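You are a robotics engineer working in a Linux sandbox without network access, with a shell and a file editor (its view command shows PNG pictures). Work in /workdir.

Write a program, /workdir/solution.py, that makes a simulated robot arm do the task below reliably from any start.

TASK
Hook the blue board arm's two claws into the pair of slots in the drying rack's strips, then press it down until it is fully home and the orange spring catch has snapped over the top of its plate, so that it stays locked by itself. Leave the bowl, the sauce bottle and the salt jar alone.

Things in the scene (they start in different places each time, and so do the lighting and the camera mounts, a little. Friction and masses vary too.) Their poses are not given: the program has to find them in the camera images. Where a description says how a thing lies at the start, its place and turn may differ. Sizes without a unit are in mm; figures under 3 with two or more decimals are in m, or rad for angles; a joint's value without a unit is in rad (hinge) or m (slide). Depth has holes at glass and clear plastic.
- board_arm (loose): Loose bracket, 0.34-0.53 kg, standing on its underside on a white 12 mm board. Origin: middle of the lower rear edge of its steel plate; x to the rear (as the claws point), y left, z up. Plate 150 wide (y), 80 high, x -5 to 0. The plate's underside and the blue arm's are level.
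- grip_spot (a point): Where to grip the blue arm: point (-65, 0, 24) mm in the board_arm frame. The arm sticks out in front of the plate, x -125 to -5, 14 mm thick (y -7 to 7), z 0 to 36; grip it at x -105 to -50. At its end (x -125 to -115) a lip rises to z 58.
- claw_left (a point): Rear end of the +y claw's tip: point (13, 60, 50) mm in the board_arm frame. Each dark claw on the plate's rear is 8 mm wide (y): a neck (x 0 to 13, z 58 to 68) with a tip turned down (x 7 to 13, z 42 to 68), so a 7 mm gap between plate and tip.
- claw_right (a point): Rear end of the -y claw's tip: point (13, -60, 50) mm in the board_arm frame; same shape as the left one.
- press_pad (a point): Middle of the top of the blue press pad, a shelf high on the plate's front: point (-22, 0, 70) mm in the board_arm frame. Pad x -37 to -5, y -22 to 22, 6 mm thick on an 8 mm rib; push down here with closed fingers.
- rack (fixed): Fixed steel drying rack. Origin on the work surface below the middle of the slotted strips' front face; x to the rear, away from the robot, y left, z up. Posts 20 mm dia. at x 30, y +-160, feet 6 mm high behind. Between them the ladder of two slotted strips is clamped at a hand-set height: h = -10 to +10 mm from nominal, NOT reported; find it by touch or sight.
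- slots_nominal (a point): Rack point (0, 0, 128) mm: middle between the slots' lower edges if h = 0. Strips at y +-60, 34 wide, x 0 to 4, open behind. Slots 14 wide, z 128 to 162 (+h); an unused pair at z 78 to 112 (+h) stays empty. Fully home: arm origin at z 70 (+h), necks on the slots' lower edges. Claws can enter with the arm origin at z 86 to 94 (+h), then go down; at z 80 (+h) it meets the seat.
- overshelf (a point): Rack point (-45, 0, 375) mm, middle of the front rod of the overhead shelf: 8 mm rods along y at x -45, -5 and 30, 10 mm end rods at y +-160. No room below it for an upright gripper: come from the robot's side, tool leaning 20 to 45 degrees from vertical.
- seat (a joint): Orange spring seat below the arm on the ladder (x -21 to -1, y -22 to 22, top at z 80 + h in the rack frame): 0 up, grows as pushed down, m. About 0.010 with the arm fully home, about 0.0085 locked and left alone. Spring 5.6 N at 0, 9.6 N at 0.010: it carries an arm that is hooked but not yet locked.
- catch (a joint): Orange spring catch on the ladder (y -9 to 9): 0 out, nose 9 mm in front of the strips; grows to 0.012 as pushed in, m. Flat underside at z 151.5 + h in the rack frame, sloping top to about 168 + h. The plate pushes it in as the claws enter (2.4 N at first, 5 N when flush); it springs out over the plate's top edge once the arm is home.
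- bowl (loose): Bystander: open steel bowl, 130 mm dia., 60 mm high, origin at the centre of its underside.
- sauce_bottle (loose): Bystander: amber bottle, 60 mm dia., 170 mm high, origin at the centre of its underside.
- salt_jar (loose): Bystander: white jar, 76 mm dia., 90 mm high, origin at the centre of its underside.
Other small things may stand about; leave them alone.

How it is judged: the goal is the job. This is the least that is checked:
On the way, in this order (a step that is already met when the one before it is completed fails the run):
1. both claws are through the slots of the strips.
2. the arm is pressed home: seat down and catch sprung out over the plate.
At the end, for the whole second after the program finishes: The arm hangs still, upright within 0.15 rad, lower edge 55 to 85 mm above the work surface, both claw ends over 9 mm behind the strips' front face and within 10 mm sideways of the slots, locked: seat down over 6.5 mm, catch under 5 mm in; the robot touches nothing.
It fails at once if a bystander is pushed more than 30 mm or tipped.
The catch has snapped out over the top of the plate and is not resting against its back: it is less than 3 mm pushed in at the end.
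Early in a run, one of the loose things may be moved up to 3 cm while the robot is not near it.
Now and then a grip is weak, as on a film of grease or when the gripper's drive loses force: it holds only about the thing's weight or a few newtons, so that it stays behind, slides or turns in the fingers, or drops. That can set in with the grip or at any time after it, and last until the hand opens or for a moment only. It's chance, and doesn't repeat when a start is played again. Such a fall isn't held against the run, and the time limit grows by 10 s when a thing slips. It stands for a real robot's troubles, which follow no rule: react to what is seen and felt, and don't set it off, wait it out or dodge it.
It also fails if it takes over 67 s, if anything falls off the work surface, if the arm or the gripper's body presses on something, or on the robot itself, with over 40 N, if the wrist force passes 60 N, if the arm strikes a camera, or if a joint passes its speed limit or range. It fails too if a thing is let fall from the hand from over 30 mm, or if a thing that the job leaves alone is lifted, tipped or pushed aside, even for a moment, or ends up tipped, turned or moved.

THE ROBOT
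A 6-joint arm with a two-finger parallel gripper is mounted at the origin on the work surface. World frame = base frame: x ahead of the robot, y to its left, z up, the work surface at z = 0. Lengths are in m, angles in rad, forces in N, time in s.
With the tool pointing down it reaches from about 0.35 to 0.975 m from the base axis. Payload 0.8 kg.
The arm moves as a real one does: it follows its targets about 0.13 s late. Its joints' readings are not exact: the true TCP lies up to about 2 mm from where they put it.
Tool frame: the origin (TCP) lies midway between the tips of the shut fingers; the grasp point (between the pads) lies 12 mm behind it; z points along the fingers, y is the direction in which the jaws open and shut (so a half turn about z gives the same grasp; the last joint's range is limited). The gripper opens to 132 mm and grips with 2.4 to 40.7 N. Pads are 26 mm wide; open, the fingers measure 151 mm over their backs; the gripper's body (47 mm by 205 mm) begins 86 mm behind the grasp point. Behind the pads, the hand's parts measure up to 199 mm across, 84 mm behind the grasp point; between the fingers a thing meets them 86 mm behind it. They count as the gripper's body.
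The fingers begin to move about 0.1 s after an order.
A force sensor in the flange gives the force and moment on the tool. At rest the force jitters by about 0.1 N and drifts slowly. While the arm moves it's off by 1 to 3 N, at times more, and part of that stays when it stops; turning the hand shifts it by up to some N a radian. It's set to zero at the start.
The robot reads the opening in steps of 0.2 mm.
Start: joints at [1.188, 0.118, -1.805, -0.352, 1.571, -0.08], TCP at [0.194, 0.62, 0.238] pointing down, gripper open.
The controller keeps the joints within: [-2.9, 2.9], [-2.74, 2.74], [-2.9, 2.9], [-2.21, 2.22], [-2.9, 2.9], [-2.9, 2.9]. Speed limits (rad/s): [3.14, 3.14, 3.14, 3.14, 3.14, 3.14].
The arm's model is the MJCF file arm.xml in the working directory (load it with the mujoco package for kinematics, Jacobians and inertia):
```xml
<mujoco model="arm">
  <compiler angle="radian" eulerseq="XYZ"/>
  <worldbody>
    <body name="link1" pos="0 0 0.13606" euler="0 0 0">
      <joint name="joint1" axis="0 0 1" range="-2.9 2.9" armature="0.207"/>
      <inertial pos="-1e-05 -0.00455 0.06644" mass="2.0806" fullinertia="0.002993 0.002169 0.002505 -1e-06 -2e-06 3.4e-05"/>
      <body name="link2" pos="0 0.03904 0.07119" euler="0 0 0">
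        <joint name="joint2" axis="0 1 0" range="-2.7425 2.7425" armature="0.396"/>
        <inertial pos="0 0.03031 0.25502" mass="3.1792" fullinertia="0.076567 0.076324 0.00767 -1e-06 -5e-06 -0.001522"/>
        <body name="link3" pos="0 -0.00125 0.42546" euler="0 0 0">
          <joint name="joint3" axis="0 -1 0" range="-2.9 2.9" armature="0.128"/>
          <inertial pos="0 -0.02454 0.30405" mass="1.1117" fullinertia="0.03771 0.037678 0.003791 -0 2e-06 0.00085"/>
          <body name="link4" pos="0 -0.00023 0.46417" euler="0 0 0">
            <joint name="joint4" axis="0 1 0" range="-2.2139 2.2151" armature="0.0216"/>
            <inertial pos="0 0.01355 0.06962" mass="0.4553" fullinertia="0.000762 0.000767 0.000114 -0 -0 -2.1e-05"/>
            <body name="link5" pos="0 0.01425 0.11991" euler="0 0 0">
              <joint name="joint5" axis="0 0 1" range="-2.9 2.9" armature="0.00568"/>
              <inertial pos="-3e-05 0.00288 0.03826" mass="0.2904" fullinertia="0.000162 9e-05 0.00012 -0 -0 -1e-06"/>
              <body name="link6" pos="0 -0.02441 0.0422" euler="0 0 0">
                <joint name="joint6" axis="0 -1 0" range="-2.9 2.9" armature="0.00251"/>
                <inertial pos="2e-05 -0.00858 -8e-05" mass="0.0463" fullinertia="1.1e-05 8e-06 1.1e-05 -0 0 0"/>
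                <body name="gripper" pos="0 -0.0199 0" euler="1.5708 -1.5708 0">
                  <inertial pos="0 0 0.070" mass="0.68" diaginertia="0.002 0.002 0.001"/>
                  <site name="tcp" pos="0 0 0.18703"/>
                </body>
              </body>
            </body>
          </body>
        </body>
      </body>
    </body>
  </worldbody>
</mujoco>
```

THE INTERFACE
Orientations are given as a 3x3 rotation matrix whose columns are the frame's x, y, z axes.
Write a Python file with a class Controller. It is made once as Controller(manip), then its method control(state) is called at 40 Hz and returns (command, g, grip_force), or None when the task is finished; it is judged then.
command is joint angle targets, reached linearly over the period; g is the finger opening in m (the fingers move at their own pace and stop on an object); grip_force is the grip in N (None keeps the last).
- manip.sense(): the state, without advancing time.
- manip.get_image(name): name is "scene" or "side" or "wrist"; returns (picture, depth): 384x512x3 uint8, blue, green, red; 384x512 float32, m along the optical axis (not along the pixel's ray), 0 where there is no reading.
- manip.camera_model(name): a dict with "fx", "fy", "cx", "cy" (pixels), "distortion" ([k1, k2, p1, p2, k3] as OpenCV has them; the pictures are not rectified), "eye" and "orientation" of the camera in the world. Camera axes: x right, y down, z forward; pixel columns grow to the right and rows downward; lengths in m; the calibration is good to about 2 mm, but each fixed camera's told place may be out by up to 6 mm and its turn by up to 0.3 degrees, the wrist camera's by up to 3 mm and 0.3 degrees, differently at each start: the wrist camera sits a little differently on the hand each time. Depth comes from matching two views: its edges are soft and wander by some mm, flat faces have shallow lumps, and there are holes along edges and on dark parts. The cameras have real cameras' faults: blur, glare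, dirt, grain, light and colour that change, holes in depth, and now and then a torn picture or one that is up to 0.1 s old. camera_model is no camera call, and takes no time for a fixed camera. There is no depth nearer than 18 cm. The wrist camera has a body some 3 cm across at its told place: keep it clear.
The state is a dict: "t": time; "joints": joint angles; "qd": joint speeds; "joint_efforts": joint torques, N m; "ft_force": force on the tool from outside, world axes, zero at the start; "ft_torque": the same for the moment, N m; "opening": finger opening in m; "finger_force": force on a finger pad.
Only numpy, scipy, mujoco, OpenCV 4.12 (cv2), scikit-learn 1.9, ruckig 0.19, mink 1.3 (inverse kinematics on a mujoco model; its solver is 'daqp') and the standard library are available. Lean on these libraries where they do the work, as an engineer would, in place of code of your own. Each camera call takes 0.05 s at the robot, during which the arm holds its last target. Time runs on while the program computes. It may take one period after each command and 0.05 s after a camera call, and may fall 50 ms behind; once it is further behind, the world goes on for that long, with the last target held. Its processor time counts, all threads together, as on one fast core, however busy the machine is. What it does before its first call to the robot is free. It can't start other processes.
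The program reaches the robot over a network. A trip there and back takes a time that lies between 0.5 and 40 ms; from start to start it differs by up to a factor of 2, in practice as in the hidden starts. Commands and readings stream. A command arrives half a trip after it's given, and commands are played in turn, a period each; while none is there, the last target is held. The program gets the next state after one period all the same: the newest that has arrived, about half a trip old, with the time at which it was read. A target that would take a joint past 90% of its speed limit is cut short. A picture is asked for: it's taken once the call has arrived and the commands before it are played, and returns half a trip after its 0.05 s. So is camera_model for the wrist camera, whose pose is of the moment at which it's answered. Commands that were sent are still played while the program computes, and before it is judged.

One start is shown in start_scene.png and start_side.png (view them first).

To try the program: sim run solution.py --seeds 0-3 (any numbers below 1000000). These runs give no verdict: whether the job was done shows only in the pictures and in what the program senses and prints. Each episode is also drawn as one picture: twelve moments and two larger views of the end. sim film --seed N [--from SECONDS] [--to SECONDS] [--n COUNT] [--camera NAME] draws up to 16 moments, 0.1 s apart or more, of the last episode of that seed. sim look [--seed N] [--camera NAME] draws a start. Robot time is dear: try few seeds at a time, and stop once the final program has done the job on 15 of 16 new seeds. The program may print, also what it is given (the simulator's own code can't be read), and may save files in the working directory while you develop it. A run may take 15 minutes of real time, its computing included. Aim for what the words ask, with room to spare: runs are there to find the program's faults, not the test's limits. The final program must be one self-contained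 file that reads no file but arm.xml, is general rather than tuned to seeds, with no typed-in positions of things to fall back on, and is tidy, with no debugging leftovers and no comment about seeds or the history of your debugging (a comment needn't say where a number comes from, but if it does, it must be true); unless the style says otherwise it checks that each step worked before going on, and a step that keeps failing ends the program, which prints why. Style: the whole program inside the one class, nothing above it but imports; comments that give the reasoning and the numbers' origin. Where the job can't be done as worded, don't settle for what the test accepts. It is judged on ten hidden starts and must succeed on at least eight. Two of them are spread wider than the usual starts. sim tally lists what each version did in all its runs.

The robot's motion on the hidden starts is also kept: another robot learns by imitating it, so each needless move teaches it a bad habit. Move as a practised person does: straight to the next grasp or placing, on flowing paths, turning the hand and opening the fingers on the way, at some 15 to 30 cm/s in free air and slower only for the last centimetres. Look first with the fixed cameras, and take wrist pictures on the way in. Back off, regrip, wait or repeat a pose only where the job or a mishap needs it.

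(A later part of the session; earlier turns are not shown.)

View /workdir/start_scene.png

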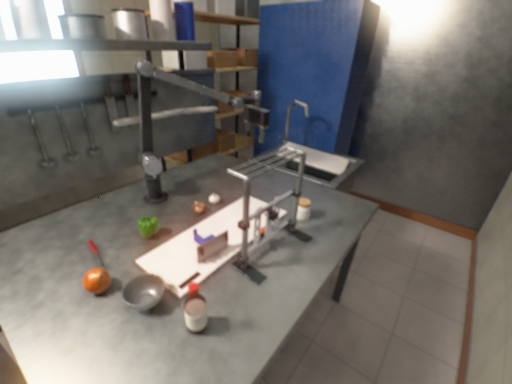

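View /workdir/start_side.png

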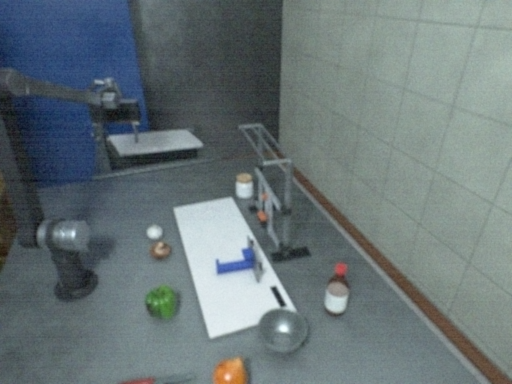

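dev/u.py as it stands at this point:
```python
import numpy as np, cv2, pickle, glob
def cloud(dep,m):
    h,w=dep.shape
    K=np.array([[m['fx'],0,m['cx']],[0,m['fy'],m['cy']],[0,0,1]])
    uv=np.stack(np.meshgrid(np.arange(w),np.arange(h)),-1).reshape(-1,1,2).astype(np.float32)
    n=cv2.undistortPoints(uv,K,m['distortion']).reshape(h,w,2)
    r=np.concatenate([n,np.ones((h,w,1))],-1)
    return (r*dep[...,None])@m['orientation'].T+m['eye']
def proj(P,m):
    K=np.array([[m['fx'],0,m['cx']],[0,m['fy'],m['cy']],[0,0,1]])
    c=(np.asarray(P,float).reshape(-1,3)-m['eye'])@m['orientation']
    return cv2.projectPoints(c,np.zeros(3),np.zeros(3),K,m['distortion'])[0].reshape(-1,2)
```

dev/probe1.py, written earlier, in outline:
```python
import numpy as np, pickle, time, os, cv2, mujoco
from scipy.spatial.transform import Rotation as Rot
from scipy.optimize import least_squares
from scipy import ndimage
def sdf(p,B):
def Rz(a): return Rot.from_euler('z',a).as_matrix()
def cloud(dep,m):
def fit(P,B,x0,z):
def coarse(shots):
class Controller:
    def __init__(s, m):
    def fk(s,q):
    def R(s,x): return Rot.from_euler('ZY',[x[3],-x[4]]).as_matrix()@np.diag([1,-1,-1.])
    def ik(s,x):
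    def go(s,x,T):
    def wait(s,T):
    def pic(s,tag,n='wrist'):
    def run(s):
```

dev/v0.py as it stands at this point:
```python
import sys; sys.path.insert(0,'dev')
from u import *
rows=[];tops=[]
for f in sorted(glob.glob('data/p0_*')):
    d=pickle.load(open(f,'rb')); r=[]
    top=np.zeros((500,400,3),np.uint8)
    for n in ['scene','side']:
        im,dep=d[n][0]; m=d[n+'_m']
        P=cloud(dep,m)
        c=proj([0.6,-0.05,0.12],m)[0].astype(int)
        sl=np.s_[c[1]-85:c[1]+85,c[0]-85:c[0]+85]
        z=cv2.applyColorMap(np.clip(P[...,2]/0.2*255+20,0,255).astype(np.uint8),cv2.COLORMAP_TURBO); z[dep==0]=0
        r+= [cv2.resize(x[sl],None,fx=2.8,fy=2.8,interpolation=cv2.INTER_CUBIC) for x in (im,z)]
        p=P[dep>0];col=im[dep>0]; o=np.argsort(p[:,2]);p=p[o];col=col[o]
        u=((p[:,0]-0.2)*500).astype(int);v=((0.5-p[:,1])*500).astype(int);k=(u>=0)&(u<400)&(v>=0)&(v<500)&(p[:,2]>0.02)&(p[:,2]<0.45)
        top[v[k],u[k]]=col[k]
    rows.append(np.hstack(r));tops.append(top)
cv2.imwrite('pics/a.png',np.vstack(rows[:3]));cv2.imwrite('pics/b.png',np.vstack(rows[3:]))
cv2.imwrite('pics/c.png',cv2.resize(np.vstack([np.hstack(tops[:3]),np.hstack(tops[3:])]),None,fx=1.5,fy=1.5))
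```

```bash
cd /workdir; python -c "import matplotlib; print(matplotlib.__version__)"; cat > dev/v3.py <<'E'
import sys; sys.path.insert(0,'dev')
from u import *
from probe1 import *
C=Controller(None)
rows=[]
for j,f in enumerate(sorted(glob.glob('data/p1_*'))):
    d=pickle.load(open(f,'rb'))
    for p in d['pics'][2:-1]:
        t,R=C.fk(p['c']['joints'])
        print(p['tag'],[round(p[k]['t'],3) for k in 'abc'],R.T@(p['m']['eye']-t),Rot.from_matrix(R.T@p['m']['orientation']).as_rotvec(),'F',p['a']['ft_force'],p['a']['ft_torque'],p['a']['opening'],round(p['a']['finger_force'],1))
    for l in d['log'][::8]:
        if j==0:
            t,R=C.fk(l['joints']);print(round(l['t'],2),l['x'][:3],np.round((t-l['x'][:3])*1000,1),np.round(l['ft_force'],1),np.round(l['ft_torque'],2),np.round(l['joints'],2))
    for p in d['pics'][2:4]:
        im,dep=p['im'];P=cloud(dep,p['m'])[dep>0];c=im[dep>0]
        L=(P-[*d['rack'][:2],0])@Rz(d['rack'][2]);k=(L[:,0]>-.05)&(L[:,0]<.06)&(L[:,2]>0.003)
        L=L[k]*1000;c=c[k];S=2.5
        img=np.zeros((850,1300,3),np.uint8)
        def put(u,v):
            u=u.astype(int);v=v.astype(int);k=(u>=0)&(u<1299)&(v>=0)&(v<849)
            for a in (0,1):
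                for b in (0,1): img[v[k]+a,u[k]+b]=np.clip(c[k]*1.3+20,0,255)
        put(500-L[:,1]*S,550-L[:,2]*S);put(500-L[:,1]*S,720-L[:,0]*S);put(1130+L[:,0]*S,550-L[:,2]*S)
        for z in range(0,220,20): cv2.putText(img,str(z),(0,int(550-z*S)),0,.4,(0,255,0));cv2.line(img,(0,int(550-z*S)),(20,int(550-z*S)),(0,255,0))
        rows.append(img)
cv2.imwrite('pics/a.png',np.vstack([np.hstack(rows[:2]),np.hstack(rows[2:])]))
E
python dev/v3.py
```

View /workdir/pics/a.png

```text
far [3.242, 3.325, 3.367] [ 0.0744  0.0155 -0.1663] [-0.2083 -0.2076  1.5612] F [-0.0255  4.2305 -2.1462] [0.1485 0.3445 0.0316] 0.13203 0.0
far2 [4.942, 5.025, 5.067] [ 0.0744  0.0155 -0.1663] [-0.2083 -0.2076  1.5612] F [ 0.3428  4.0386 -2.1739] [0.1476 0.4218 0.0582] 0.13203 0.0
pre [6.642, 6.725, 6.767] [ 0.0742  0.0155 -0.1663] [-0.2089 -0.2071  1.5613] F [-0.1147  2.8197 -1.3468] [0.0305 0.2909 0.0093] 0.05994 0.0
pre2 [7.967, 8.05, 8.092] [ 0.0744  0.0155 -0.1663] [-0.2084 -0.2076  1.5612] F [-0.189   3.5959 -2.1457] [0.0699 0.31   0.0241] 0.05994 0.0
at [9.492, 9.575, 9.608] [ 0.0744  0.0155 -0.1663] [-0.2083 -0.2076  1.5612] F [-0.2949  3.3389 -1.071 ] [0.0513 0.3134 0.0351] 0.05994 0.0
grip [10.608, 10.7, 10.733] [ 0.0744  0.0155 -0.1663] [-0.2083 -0.2076  1.5612] F [-0.9055  3.5556 -0.0886] [ 0.1167  0.3917 -0.0045] 0.013770000000000001 39.8
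lift [11.808, 11.9, 11.933] [ 0.0744  0.0155 -0.1663] [-0.2083 -0.2076  1.5612] F [ 0.1294  3.2737 -6.1108] [0.0159 0.9422 0.0422] 0.013770000000000001 39.8
r70low [13.833, 13.925, 13.958] [ 0.0744  0.0155 -0.1663] [-0.2083 -0.2076  1.5612] F [ 0.1126  4.4306 -6.0361] [0.226  0.9165 0.0263] 0.013770000000000001 39.8
r50 [15.358, 15.45, 15.483] [ 0.0744  0.0155 -0.1663] [-0.2083 -0.2076  1.5612] F [-0.0721  3.4298 -6.6539] [0.2092 0.9326 0.0137] 0.013770000000000001 39.8
r25 [16.558, 16.65, 16.683] [ 0.0744  0.0155 -0.1663] [-0.2083 -0.2076  1.5612] F [-8.6329  4.695  -4.1681] [ 0.2411  1.7819 -0.5102] 0.013932 40.0
0.0 [0.1939 0.6203 0.2383] [-2.3 -7.9 -9.7] [0. 0. 0.] [ 0.   -0.    0.01] [ 1.19  0.12 -1.82 -0.34  1.57 -0.08]
0.52 [0.1952 0.6186 0.2383] [ -3.9  -6.9 -10.9] [ 0.1  0.2 -0.9] [-0.03  0.02  0.01] [ 1.19  0.12 -1.82 -0.34  1.57 -0.08]
0.72 [0.203  0.6084 0.2383] [-10.6   6.6  -4.9] [-0.5  0.3 -1.6] [-0.01  0.01  0.  ] [ 1.19  0.11 -1.82 -0.35  1.57 -0.07]
0.92 [0.2208 0.5855 0.2384] [-19.2  23.1   2.5] [ 0.7  1.2 -0.9] [-0.03  0.01  0.  ] [ 1.17  0.09 -1.84 -0.38  1.57 -0.05]
1.12 [0.2489 0.5491 0.2386] [-27.5  34.3   1. ] [ 0.1  1.  -0.6] [-0.04  0.03  0.01] [ 1.12  0.03 -1.92 -0.44  1.58 -0.  ]
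1.32 [0.2855 0.5017 0.2388] [-34.9  44.5   1.3] [-0.1  1.4 -1.9] [-0.06  0.07  0.02] [ 1.06 -0.04 -2.01 -0.53  1.57  0.07]
1.52 [0.3274 0.4475 0.2391] [-39.3  51.    1.8] [-0.9  0.6 -2.6] [-0.06  0.13  0.01] [ 0.97 -0.12 -2.12 -0.63  1.54  0.15]
1.72 [0.3704 0.3919 0.2393] [-40.1  52.6   2. ] [-1.5  0.5 -1.4] [-0.07  0.16 -0.  ] [ 0.87 -0.2  -2.23 -0.74  1.5   0.25]
1.92 [0.4102 0.3404 0.2396] [-37.2  49.2   2. ] [ 0.7  2.3 -1.3] [-0.03  0.23 -0.  ] [ 0.76 -0.24 -2.3  -0.85  1.45  0.34]
2.12 [0.4429 0.2981 0.2398] [-30.2  40.4   1.9] [-2.1  3.3 -0.3] [0.02 0.29 0.01] [ 0.67 -0.25 -2.35 -0.94  1.38  0.42]
2.32 [0.4659 0.2683 0.2399] [-18.2  24.    5.7] [-1.1  4.  -1.3] [-0.02  0.25 -0.03] [ 0.59 -0.25 -2.38 -1.03  1.31  0.49]
2.52 [0.4785 0.2521 0.24  ] [-9.8 12.7  4.7] [-0.3  3.6 -1.5] [0.1  0.32 0.01] [ 0.55 -0.22 -2.39 -1.08  1.26  0.53]
2.72 [0.4824 0.2469 0.24  ] [-3.4  4.4  1.4] [-0.6  4.6 -2. ] [0.16 0.37 0.03] [ 0.53 -0.2  -2.39 -1.11  1.23  0.55]
2.92 [0.4826 0.2467 0.24  ] [-0.4  0.8  0.2] [ 0.2  4.4 -2.1] [0.15 0.34 0.04] [ 0.52 -0.19 -2.39 -1.12  1.22  0.56]
3.12 [0.4826 0.2467 0.24  ] [-0.2  0.5  0. ] [-0.4  4.4 -1.9] [0.14 0.36 0.04] [ 0.52 -0.19 -2.39 -1.12  1.22  0.56]
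3.44 [0.4827 0.2459 0.2395] [-0.3  1.2  0.5] [ 0.4  3.8 -1.9] [0.14 0.32 0.03] [ 0.52 -0.19 -2.39 -1.12  1.22  0.56]
3.64 [0.4848 0.2299 0.2302] [-1.9 15.5  9.4] [ 0.7  5.5 -2.4] [0.17 0.31 0.07] [ 0.52 -0.19 -2.39 -1.13  1.22  0.56]
3.84 [0.49   0.1909 0.2074] [-6.1 39.5 21.5] [-0.3  4.2 -0.8] [0.1  0.32 0.02] [ 0.49 -0.18 -2.43 -1.21  1.23  0.52]
4.04 [0.4963 0.1428 0.1792] [-6.3 47.9 26.3] [-0.6  2.9 -4.1] [0.13 0.37 0.05] [ 0.41 -0.13 -2.5  -1.39  1.25  0.43]
4.24 [0.5012 0.1063 0.1579] [-4.3 37.2 19.9] [ 0.2  2.6 -4. ] [0.15 0.4  0.06] [ 0.3  -0.04 -2.56 -1.61  1.3   0.33]
4.44 [0.5029 0.0932 0.1502] [-0.4  7.1  8.1] [ 0.4  2.2 -3.2] [ 0.04  0.42 -0.07] [ 0.21  0.05 -2.59 -1.78  1.33  0.25]
4.64 [0.5029 0.0928 0.15  ] [ 0.8 -0.5  1.1] [ 0.4  3.5 -2.9] [0.14 0.42 0.05] [ 0.17  0.09 -2.6  -1.85  1.36  0.23]
4.84 [0.5029 0.0928 0.15  ] [ 0.5 -0.1  0.7] [ 0.   4.3 -2.1] [0.15 0.42 0.06] [ 0.17  0.09 -2.6  -1.85  1.37  0.22]
5.17 [0.5016 0.092  0.1499] [1.4 0.6 0.3] [ 0.4  4.1 -2.8] [0.17 0.41 0.06] [ 0.17  0.1  -2.6  -1.85  1.37  0.22]
5.37 [0.4859 0.0827 0.1489] [14.   9.1 -1.4] [-0.1  4.8 -2.9] [0.16 0.4  0.07] [ 0.17  0.09 -2.61 -1.85  1.38  0.22]
5.57 [0.4516 0.0625 0.1468] [30.5 18.2  0. ] [ 1.3  5.  -2. ] [0.16 0.37 0.06] [ 0.13  0.01 -2.65 -1.79  1.43  0.17]
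5.77 [0.4119 0.0391 0.1443] [35.6 20.3  1. ] [ 0.5  3.2 -1.6] [0.12 0.36 0.05] [ 0.04 -0.15 -2.73 -1.65  1.52  0.06]
5.97 [0.3838 0.0225 0.1425] [25.  11.8  0.7] [ 0.6  2.9 -3.2] [0.09 0.33 0.04] [-0.06 -0.39 -2.81 -1.41  1.6  -0.08]
6.17 [0.3751 0.0174 0.142 ] [ 7.3  1.5 -0.7] [-0.2  3.5 -2.7] [0.06 0.31 0.03] [-0.14 -0.58 -2.85 -1.21  1.66 -0.19]
6.37 [0.375  0.0173 0.142 ] [-0.1 -2.6  1. ] [-0.9  3.  -1.7] [0.05 0.33 0.01] [-0.17 -0.65 -2.86 -1.14  1.68 -0.22]
6.57 [0.375  0.0173 0.142 ] [-0.8 -1.  -0.3] [-0.4  3.6 -1.4] [0.06 0.29 0.04] [-0.17 -0.65 -2.86 -1.13  1.69 -0.23]
6.89 [0.3767 0.0175 0.1391] [-3.2 -0.1 -0.4] [ 0.1  3.2 -2.2] [0.06 0.32 0.01] [-0.17 -0.64 -2.86 -1.13  1.69 -0.23]
7.09 [0.3884 0.0185 0.119 ] [-10.1  -1.   21.3] [-0.6  2.3 -1.1] [-0.01  0.26  0.  ] [-0.17 -0.61 -2.86 -1.18  1.69 -0.23]
7.29 [0.4036 0.0199 0.0928] [-15.9   2.4  20.9] [2.  3.3 0.2] [0.04 0.15 0.02] [-0.15 -0.4  -2.85 -1.36  1.69 -0.22]
7.49 [0.4098 0.0204 0.0821] [-8.4 -1.6  6.9] [-0.7  3.6 -1.2] [0.11 0.29 0.03] [-0.15 -0.19 -2.83 -1.55  1.68 -0.21]
7.69 [0.4099 0.0204 0.082 ] [-2.9 -1.6 -2.1] [-0.3  3.  -1.6] [0.03 0.32 0.01] [-0.14 -0.1  -2.81 -1.62  1.68 -0.2 ]
7.89 [0.4099 0.0204 0.082 ] [-0.7 -0.6 -0.6] [ 0.2  3.7 -2.4] [0.06 0.29 0.01] [-0.14 -0.1  -2.81 -1.63  1.68 -0.2 ]
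8.22 [0.4106 0.0205 0.0805] [-0.8  0.   1.6] [-0.5  3.8 -2.3] [0.07 0.31 0.02] [-0.14 -0.1  -2.81 -1.63  1.68 -0.2 ]
8.42 [0.4165 0.021  0.0685] [-4.9 -0.1 11.2] [-1.3  3.2 -1.7] [0.04 0.32 0.01] [-0.14 -0.08 -2.81 -1.65  1.68 -0.2 ]
8.62 [0.4264 0.0219 0.0479] [-8.2  2.1 19.2] [-0.4  2.5 -1.3] [0.04 0.3  0.01] [-0.13  0.02 -2.79 -1.73  1.68 -0.2 ]
8.82 [0.4349 0.0227 0.0305] [-6.4  2.9 16.6] [-0.5  3.2 -1.9] [0.03 0.31 0.02] [-0.12  0.17 -2.76 -1.85  1.67 -0.19]
9.02 [0.4378 0.0229 0.0246] [-1.2  3.   6.1] [-0.   3.2 -1.9] [0.05 0.3  0.02] [-0.11  0.27 -2.73 -1.92  1.67 -0.18]
9.22 [0.4378 0.0229 0.0245] [0.9 2.  0.8] [-0.2  3.6 -0.9] [0.06 0.32 0.02] [-0.11  0.31 -2.72 -1.95  1.67 -0.18]
9.42 [0.4378 0.0229 0.0245] [0.8 1.9 0.6] [-0.7  3.7 -1.6] [0.05 0.31 0.03] [-0.11  0.31 -2.72 -1.95  1.67 -0.18]
9.73 [0.4378 0.0229 0.0245] [0.9 0.2 0.6] [-0.4  3.  -1.5] [0.04 0.3  0.03] [-0.12  0.31 -2.72 -1.95  1.67 -0.18]
9.93 [0.4378 0.0229 0.0245] [ 1.  -0.8  0.6] [ 0.4  1.9 -1.5] [-0.01  0.28 -0.02] [-0.12  0.31 -2.72 -1.95  1.67 -0.18]
10.13 [0.4378 0.0229 0.0245] [ 1.1 -2.8  0.6] [-0.9  2.8 -0.5] [ 0.1   0.38 -0.02] [-0.12  0.31 -2.72 -1.95  1.67 -0.17]
10.33 [0.4378 0.0229 0.0245] [ 1.1 -2.8  0.6] [-1.6  3.  -0.2] [0.12 0.39 0.  ] [-0.12  0.31 -2.72 -1.95  1.67 -0.17]
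10.53 [0.4378 0.0229 0.0245] [ 1.1 -2.8  0.6] [-1.3  3.2 -0.2] [ 0.12  0.39 -0.01] [-0.12  0.31 -2.72 -1.95  1.67 -0.17]
10.86 [0.4378 0.0229 0.0262] [ 1.  -2.8 -1.1] [ 0.8  3.2 -1. ] [ 0.09  0.17 -0.  ] [-0.12  0.31 -2.72 -1.95  1.67 -0.17]
11.06 [0.4378 0.0229 0.0365] [ -0.5  -2.9 -11.2] [ 0.8  4.  -2.1] [0.1  0.1  0.01] [-0.13  0.3  -2.72 -1.94  1.67 -0.18]
11.26 [0.4378 0.0229 0.0459] [ -5.8  -2.9 -15.5] [-0.8  3.6 -6.5] [-0.01  1.01  0.  ] [-0.12  0.24 -2.74 -1.88  1.66 -0.18]
11.46 [0.4378 0.0229 0.047 ] [-3.3 -2.  -5.2] [ 0.   3.2 -6.1] [-0.01  0.9   0.  ] [-0.12  0.19 -2.74 -1.84  1.66 -0.18]
11.66 [0.4378 0.0229 0.047 ] [-2.7 -0.6 -2.5] [ 0.   3.6 -6.8] [0.01 0.94 0.01] [-0.12  0.18 -2.74 -1.83  1.67 -0.18]
11.98 [0.438 0.023 0.047] [-2.6  0.2 -1.9] [-0.1  3.1 -6.2] [-0.01  0.94  0.02] [-0.12  0.18 -2.74 -1.83  1.67 -0.18]
12.18 [0.4441 0.0257 0.0482] [-8.  -2.2 -2.7] [-0.3  3.1 -6.5] [-0.02  0.99  0.01] [-0.12  0.18 -2.74 -1.83  1.67 -0.18]
12.38 [0.4634 0.0342 0.0517] [-17.4  -7.7  -1.6] [-1.  2. -5.] [-0.02  1.03  0.01] [-0.1   0.18 -2.72 -1.82  1.66 -0.16]
12.58 [0.4938 0.0475 0.0574] [-27.3 -11.5  -3.3] [-0.6  3.4 -6.7] [0.01 1.   0.01] [-0.06  0.19 -2.67 -1.79  1.62 -0.09]
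12.78 [0.5277 0.0624 0.0637] [-30.9 -12.2  -4.1] [-0.2  3.2 -5.9] [0.08 0.97 0.01] [-0.01  0.22 -2.59 -1.74  1.58 -0.  ]
12.98 [0.5558 0.0748 0.0689] [-26.2  -7.3  -3.4] [ 0.6  3.1 -5. ] [0.1  0.91 0.02] [ 0.04  0.24 -2.51 -1.68  1.54  0.09]
13.18 [0.5717 0.0818 0.0718] [-15.9   1.8  -1.5] [ 0.8  3.8 -6.3] [0.19 0.91 0.04] [ 0.08  0.27 -2.44 -1.63  1.51  0.15]
13.38 [0.5753 0.0834 0.0725] [-5.1  5.9 -0.4] [-0.7  5.6 -6.3] [0.25 0.9  0.07] [ 0.1   0.29 -2.4  -1.6   1.48  0.18]
13.58 [0.5753 0.0834 0.0725] [-0.7  0.  -0.4] [-0.2  4.7 -6.1] [0.21 0.91 0.03] [ 0.1   0.29 -2.39 -1.6   1.47  0.19]
13.78 [0.5753 0.0834 0.0725] [-0.  -1.9 -0.4] [-0.1  4.3 -6.1] [0.22 0.93 0.02] [ 0.09  0.29 -2.39 -1.6   1.47  0.2 ]
14.11 [0.5761 0.0833 0.0737] [-0.7 -0.6 -1.3] [ 0.3  4.1 -6.3] [0.22 0.92 0.02] [ 0.1   0.29 -2.39 -1.6   1.46  0.2 ]
14.31 [0.5808 0.0827 0.0808] [-4.8  0.4 -8.8] [-0.3  4.4 -6.2] [0.24 0.94 0.04] [ 0.1   0.29 -2.38 -1.59  1.46  0.2 ]
14.51 [0.588  0.0817 0.0917] [ -7.9   1.8 -13.8] [ 0.   2.9 -5.6] [0.24 0.95 0.03] [ 0.1   0.28 -2.37 -1.56  1.46  0.2 ]
14.71 [0.5936 0.081  0.1001] [-5.3  2.5 -8.5] [-0.6  4.4 -6.8] [0.22 0.91 0.03] [ 0.09  0.26 -2.36 -1.53  1.46  0.19]
14.91 [0.5952 0.0808 0.1025] [-1.5  0.9 -2.2] [ 0.2  3.5 -7.1] [0.21 0.91 0.03] [ 0.09  0.24 -2.34 -1.5   1.47  0.19]
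15.11 [0.5952 0.0808 0.1025] [-0.4  0.  -0.5] [-0.2  3.3 -6.7] [0.2  0.92 0.02] [ 0.09  0.24 -2.34 -1.49  1.47  0.19]
15.31 [0.5952 0.0808 0.1025] [-0.3 -0.1 -0.4] [ 0.3  3.5 -6.9] [0.22 0.92 0.02] [ 0.09  0.24 -2.34 -1.49  1.47  0.19]
15.63 [0.598  0.0804 0.1031] [-2.8  0.3 -0.7] [-0.3  3.6 -6.2] [0.22 0.93 0.02] [ 0.09  0.24 -2.34 -1.49  1.47  0.19]
15.83 [0.6101 0.0789 0.1055] [-11.    1.8  -0.1] [-1.6  4.1 -6.8] [0.23 1.03 0.02] [ 0.09  0.24 -2.33 -1.49  1.47  0.19]
16.03 [0.6193 0.0777 0.1074] [-7.3  1.9  2.1] [-0.5  3.3 -6. ] [0.21 0.91 0.03] [ 0.08  0.25 -2.3  -1.47  1.47  0.18]
16.23 [0.6199 0.0776 0.1075] [-4.8  2.9 -2.5] [-8.6  4.  -4.6] [ 0.19  1.73 -0.52] [ 0.09  0.26 -2.29 -1.46  1.47  0.2 ]
16.43 [0.6199 0.0776 0.1075] [-4.7  3.3 -3.4] [-8.9  4.8 -3.9] [ 0.25  1.79 -0.52] [ 0.09  0.26 -2.29 -1.46  1.47  0.2 ]
far [3.308, 3.392, 3.425] [ 0.0744  0.0155 -0.1663] [-0.2083 -0.2076  1.5612] F [-0.3462 -2.2426  0.1436] [-0.0632  0.3375 -0.0376] 0.13203 0.0
far2 [5.0, 5.083, 5.108] [ 0.0744  0.0155 -0.1663] [-0.2084 -0.2075  1.5612] F [-1.0271 -1.9364 -1.0812] [-0.053   0.4174 -0.0395] 0.13203 0.0
pre [6.683, 6.767, 6.8] [ 0.0744  0.0155 -0.1663] [-0.2083 -0.2076  1.5612] F [-0.4422 -1.1956 -0.1746] [-0.0648  0.2795 -0.0118] 0.05994 0.0
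pre2 [8.0, 8.083, 8.108] [ 0.0744  0.0155 -0.1663] [-0.2083 -0.2076  1.5611] F [-0.3956 -1.8825 -0.107 ] [-0.0601  0.2986 -0.022 ] 0.05994 0.0
at [9.508, 9.592, 9.625] [ 0.0744  0.0155 -0.1663] [-0.2083 -0.2076  1.5612] F [-0.5975 -1.7719  0.0326] [-0.0578  0.2824 -0.0093] 0.05994 0.0
grip [10.625, 10.708, 10.733] [ 0.0744  0.0155 -0.1663] [-0.2083 -0.2076  1.5612] F [-0.2887 -1.5726 -0.8519] [-0.0648  0.3125 -0.0284] 0.013770000000000001 40.0
lift [11.808, 11.892, 11.925] [ 0.0744  0.0155 -0.1663] [-0.2083 -0.2076  1.5612] F [-0.5943 -1.816  -6.3469] [-0.0949  1.0497 -0.0175] 0.013770000000000001 40.0
r70low [13.825, 13.908, 13.933] [ 0.0744  0.0155 -0.1663] [-0.2083 -0.2076  1.5612] F [-0.2226 -2.0473 -5.4504] [-0.0409  1.0341 -0.0069] 0.013770000000000001 40.0
r50 [15.333, 15.417, 15.45] [ 0.0744  0.0155 -0.1663] [-0.2083 -0.2076  1.5612] F [-0.3034 -2.0313 -5.8264] [-0.0612  1.0247 -0.0353] 0.013770000000000001 40.0
r25 [16.525, 16.608, 16.633] [ 0.0744  0.0155 -0.1663] [-0.2083 -0.2076  1.5612] F [-12.9211  -2.7381  -2.5049] [-0.0151  2.2657  0.6264] 0.013770000000000001 40.2
Traceback (most recent call last):
  File "<string>", line 1, in <module>
    import matplotlib; print(matplotlib.__version__)
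    ^^^^^^^^^^^^^^^^^
ModuleNotFoundError: No module named 'matplotlib'
```

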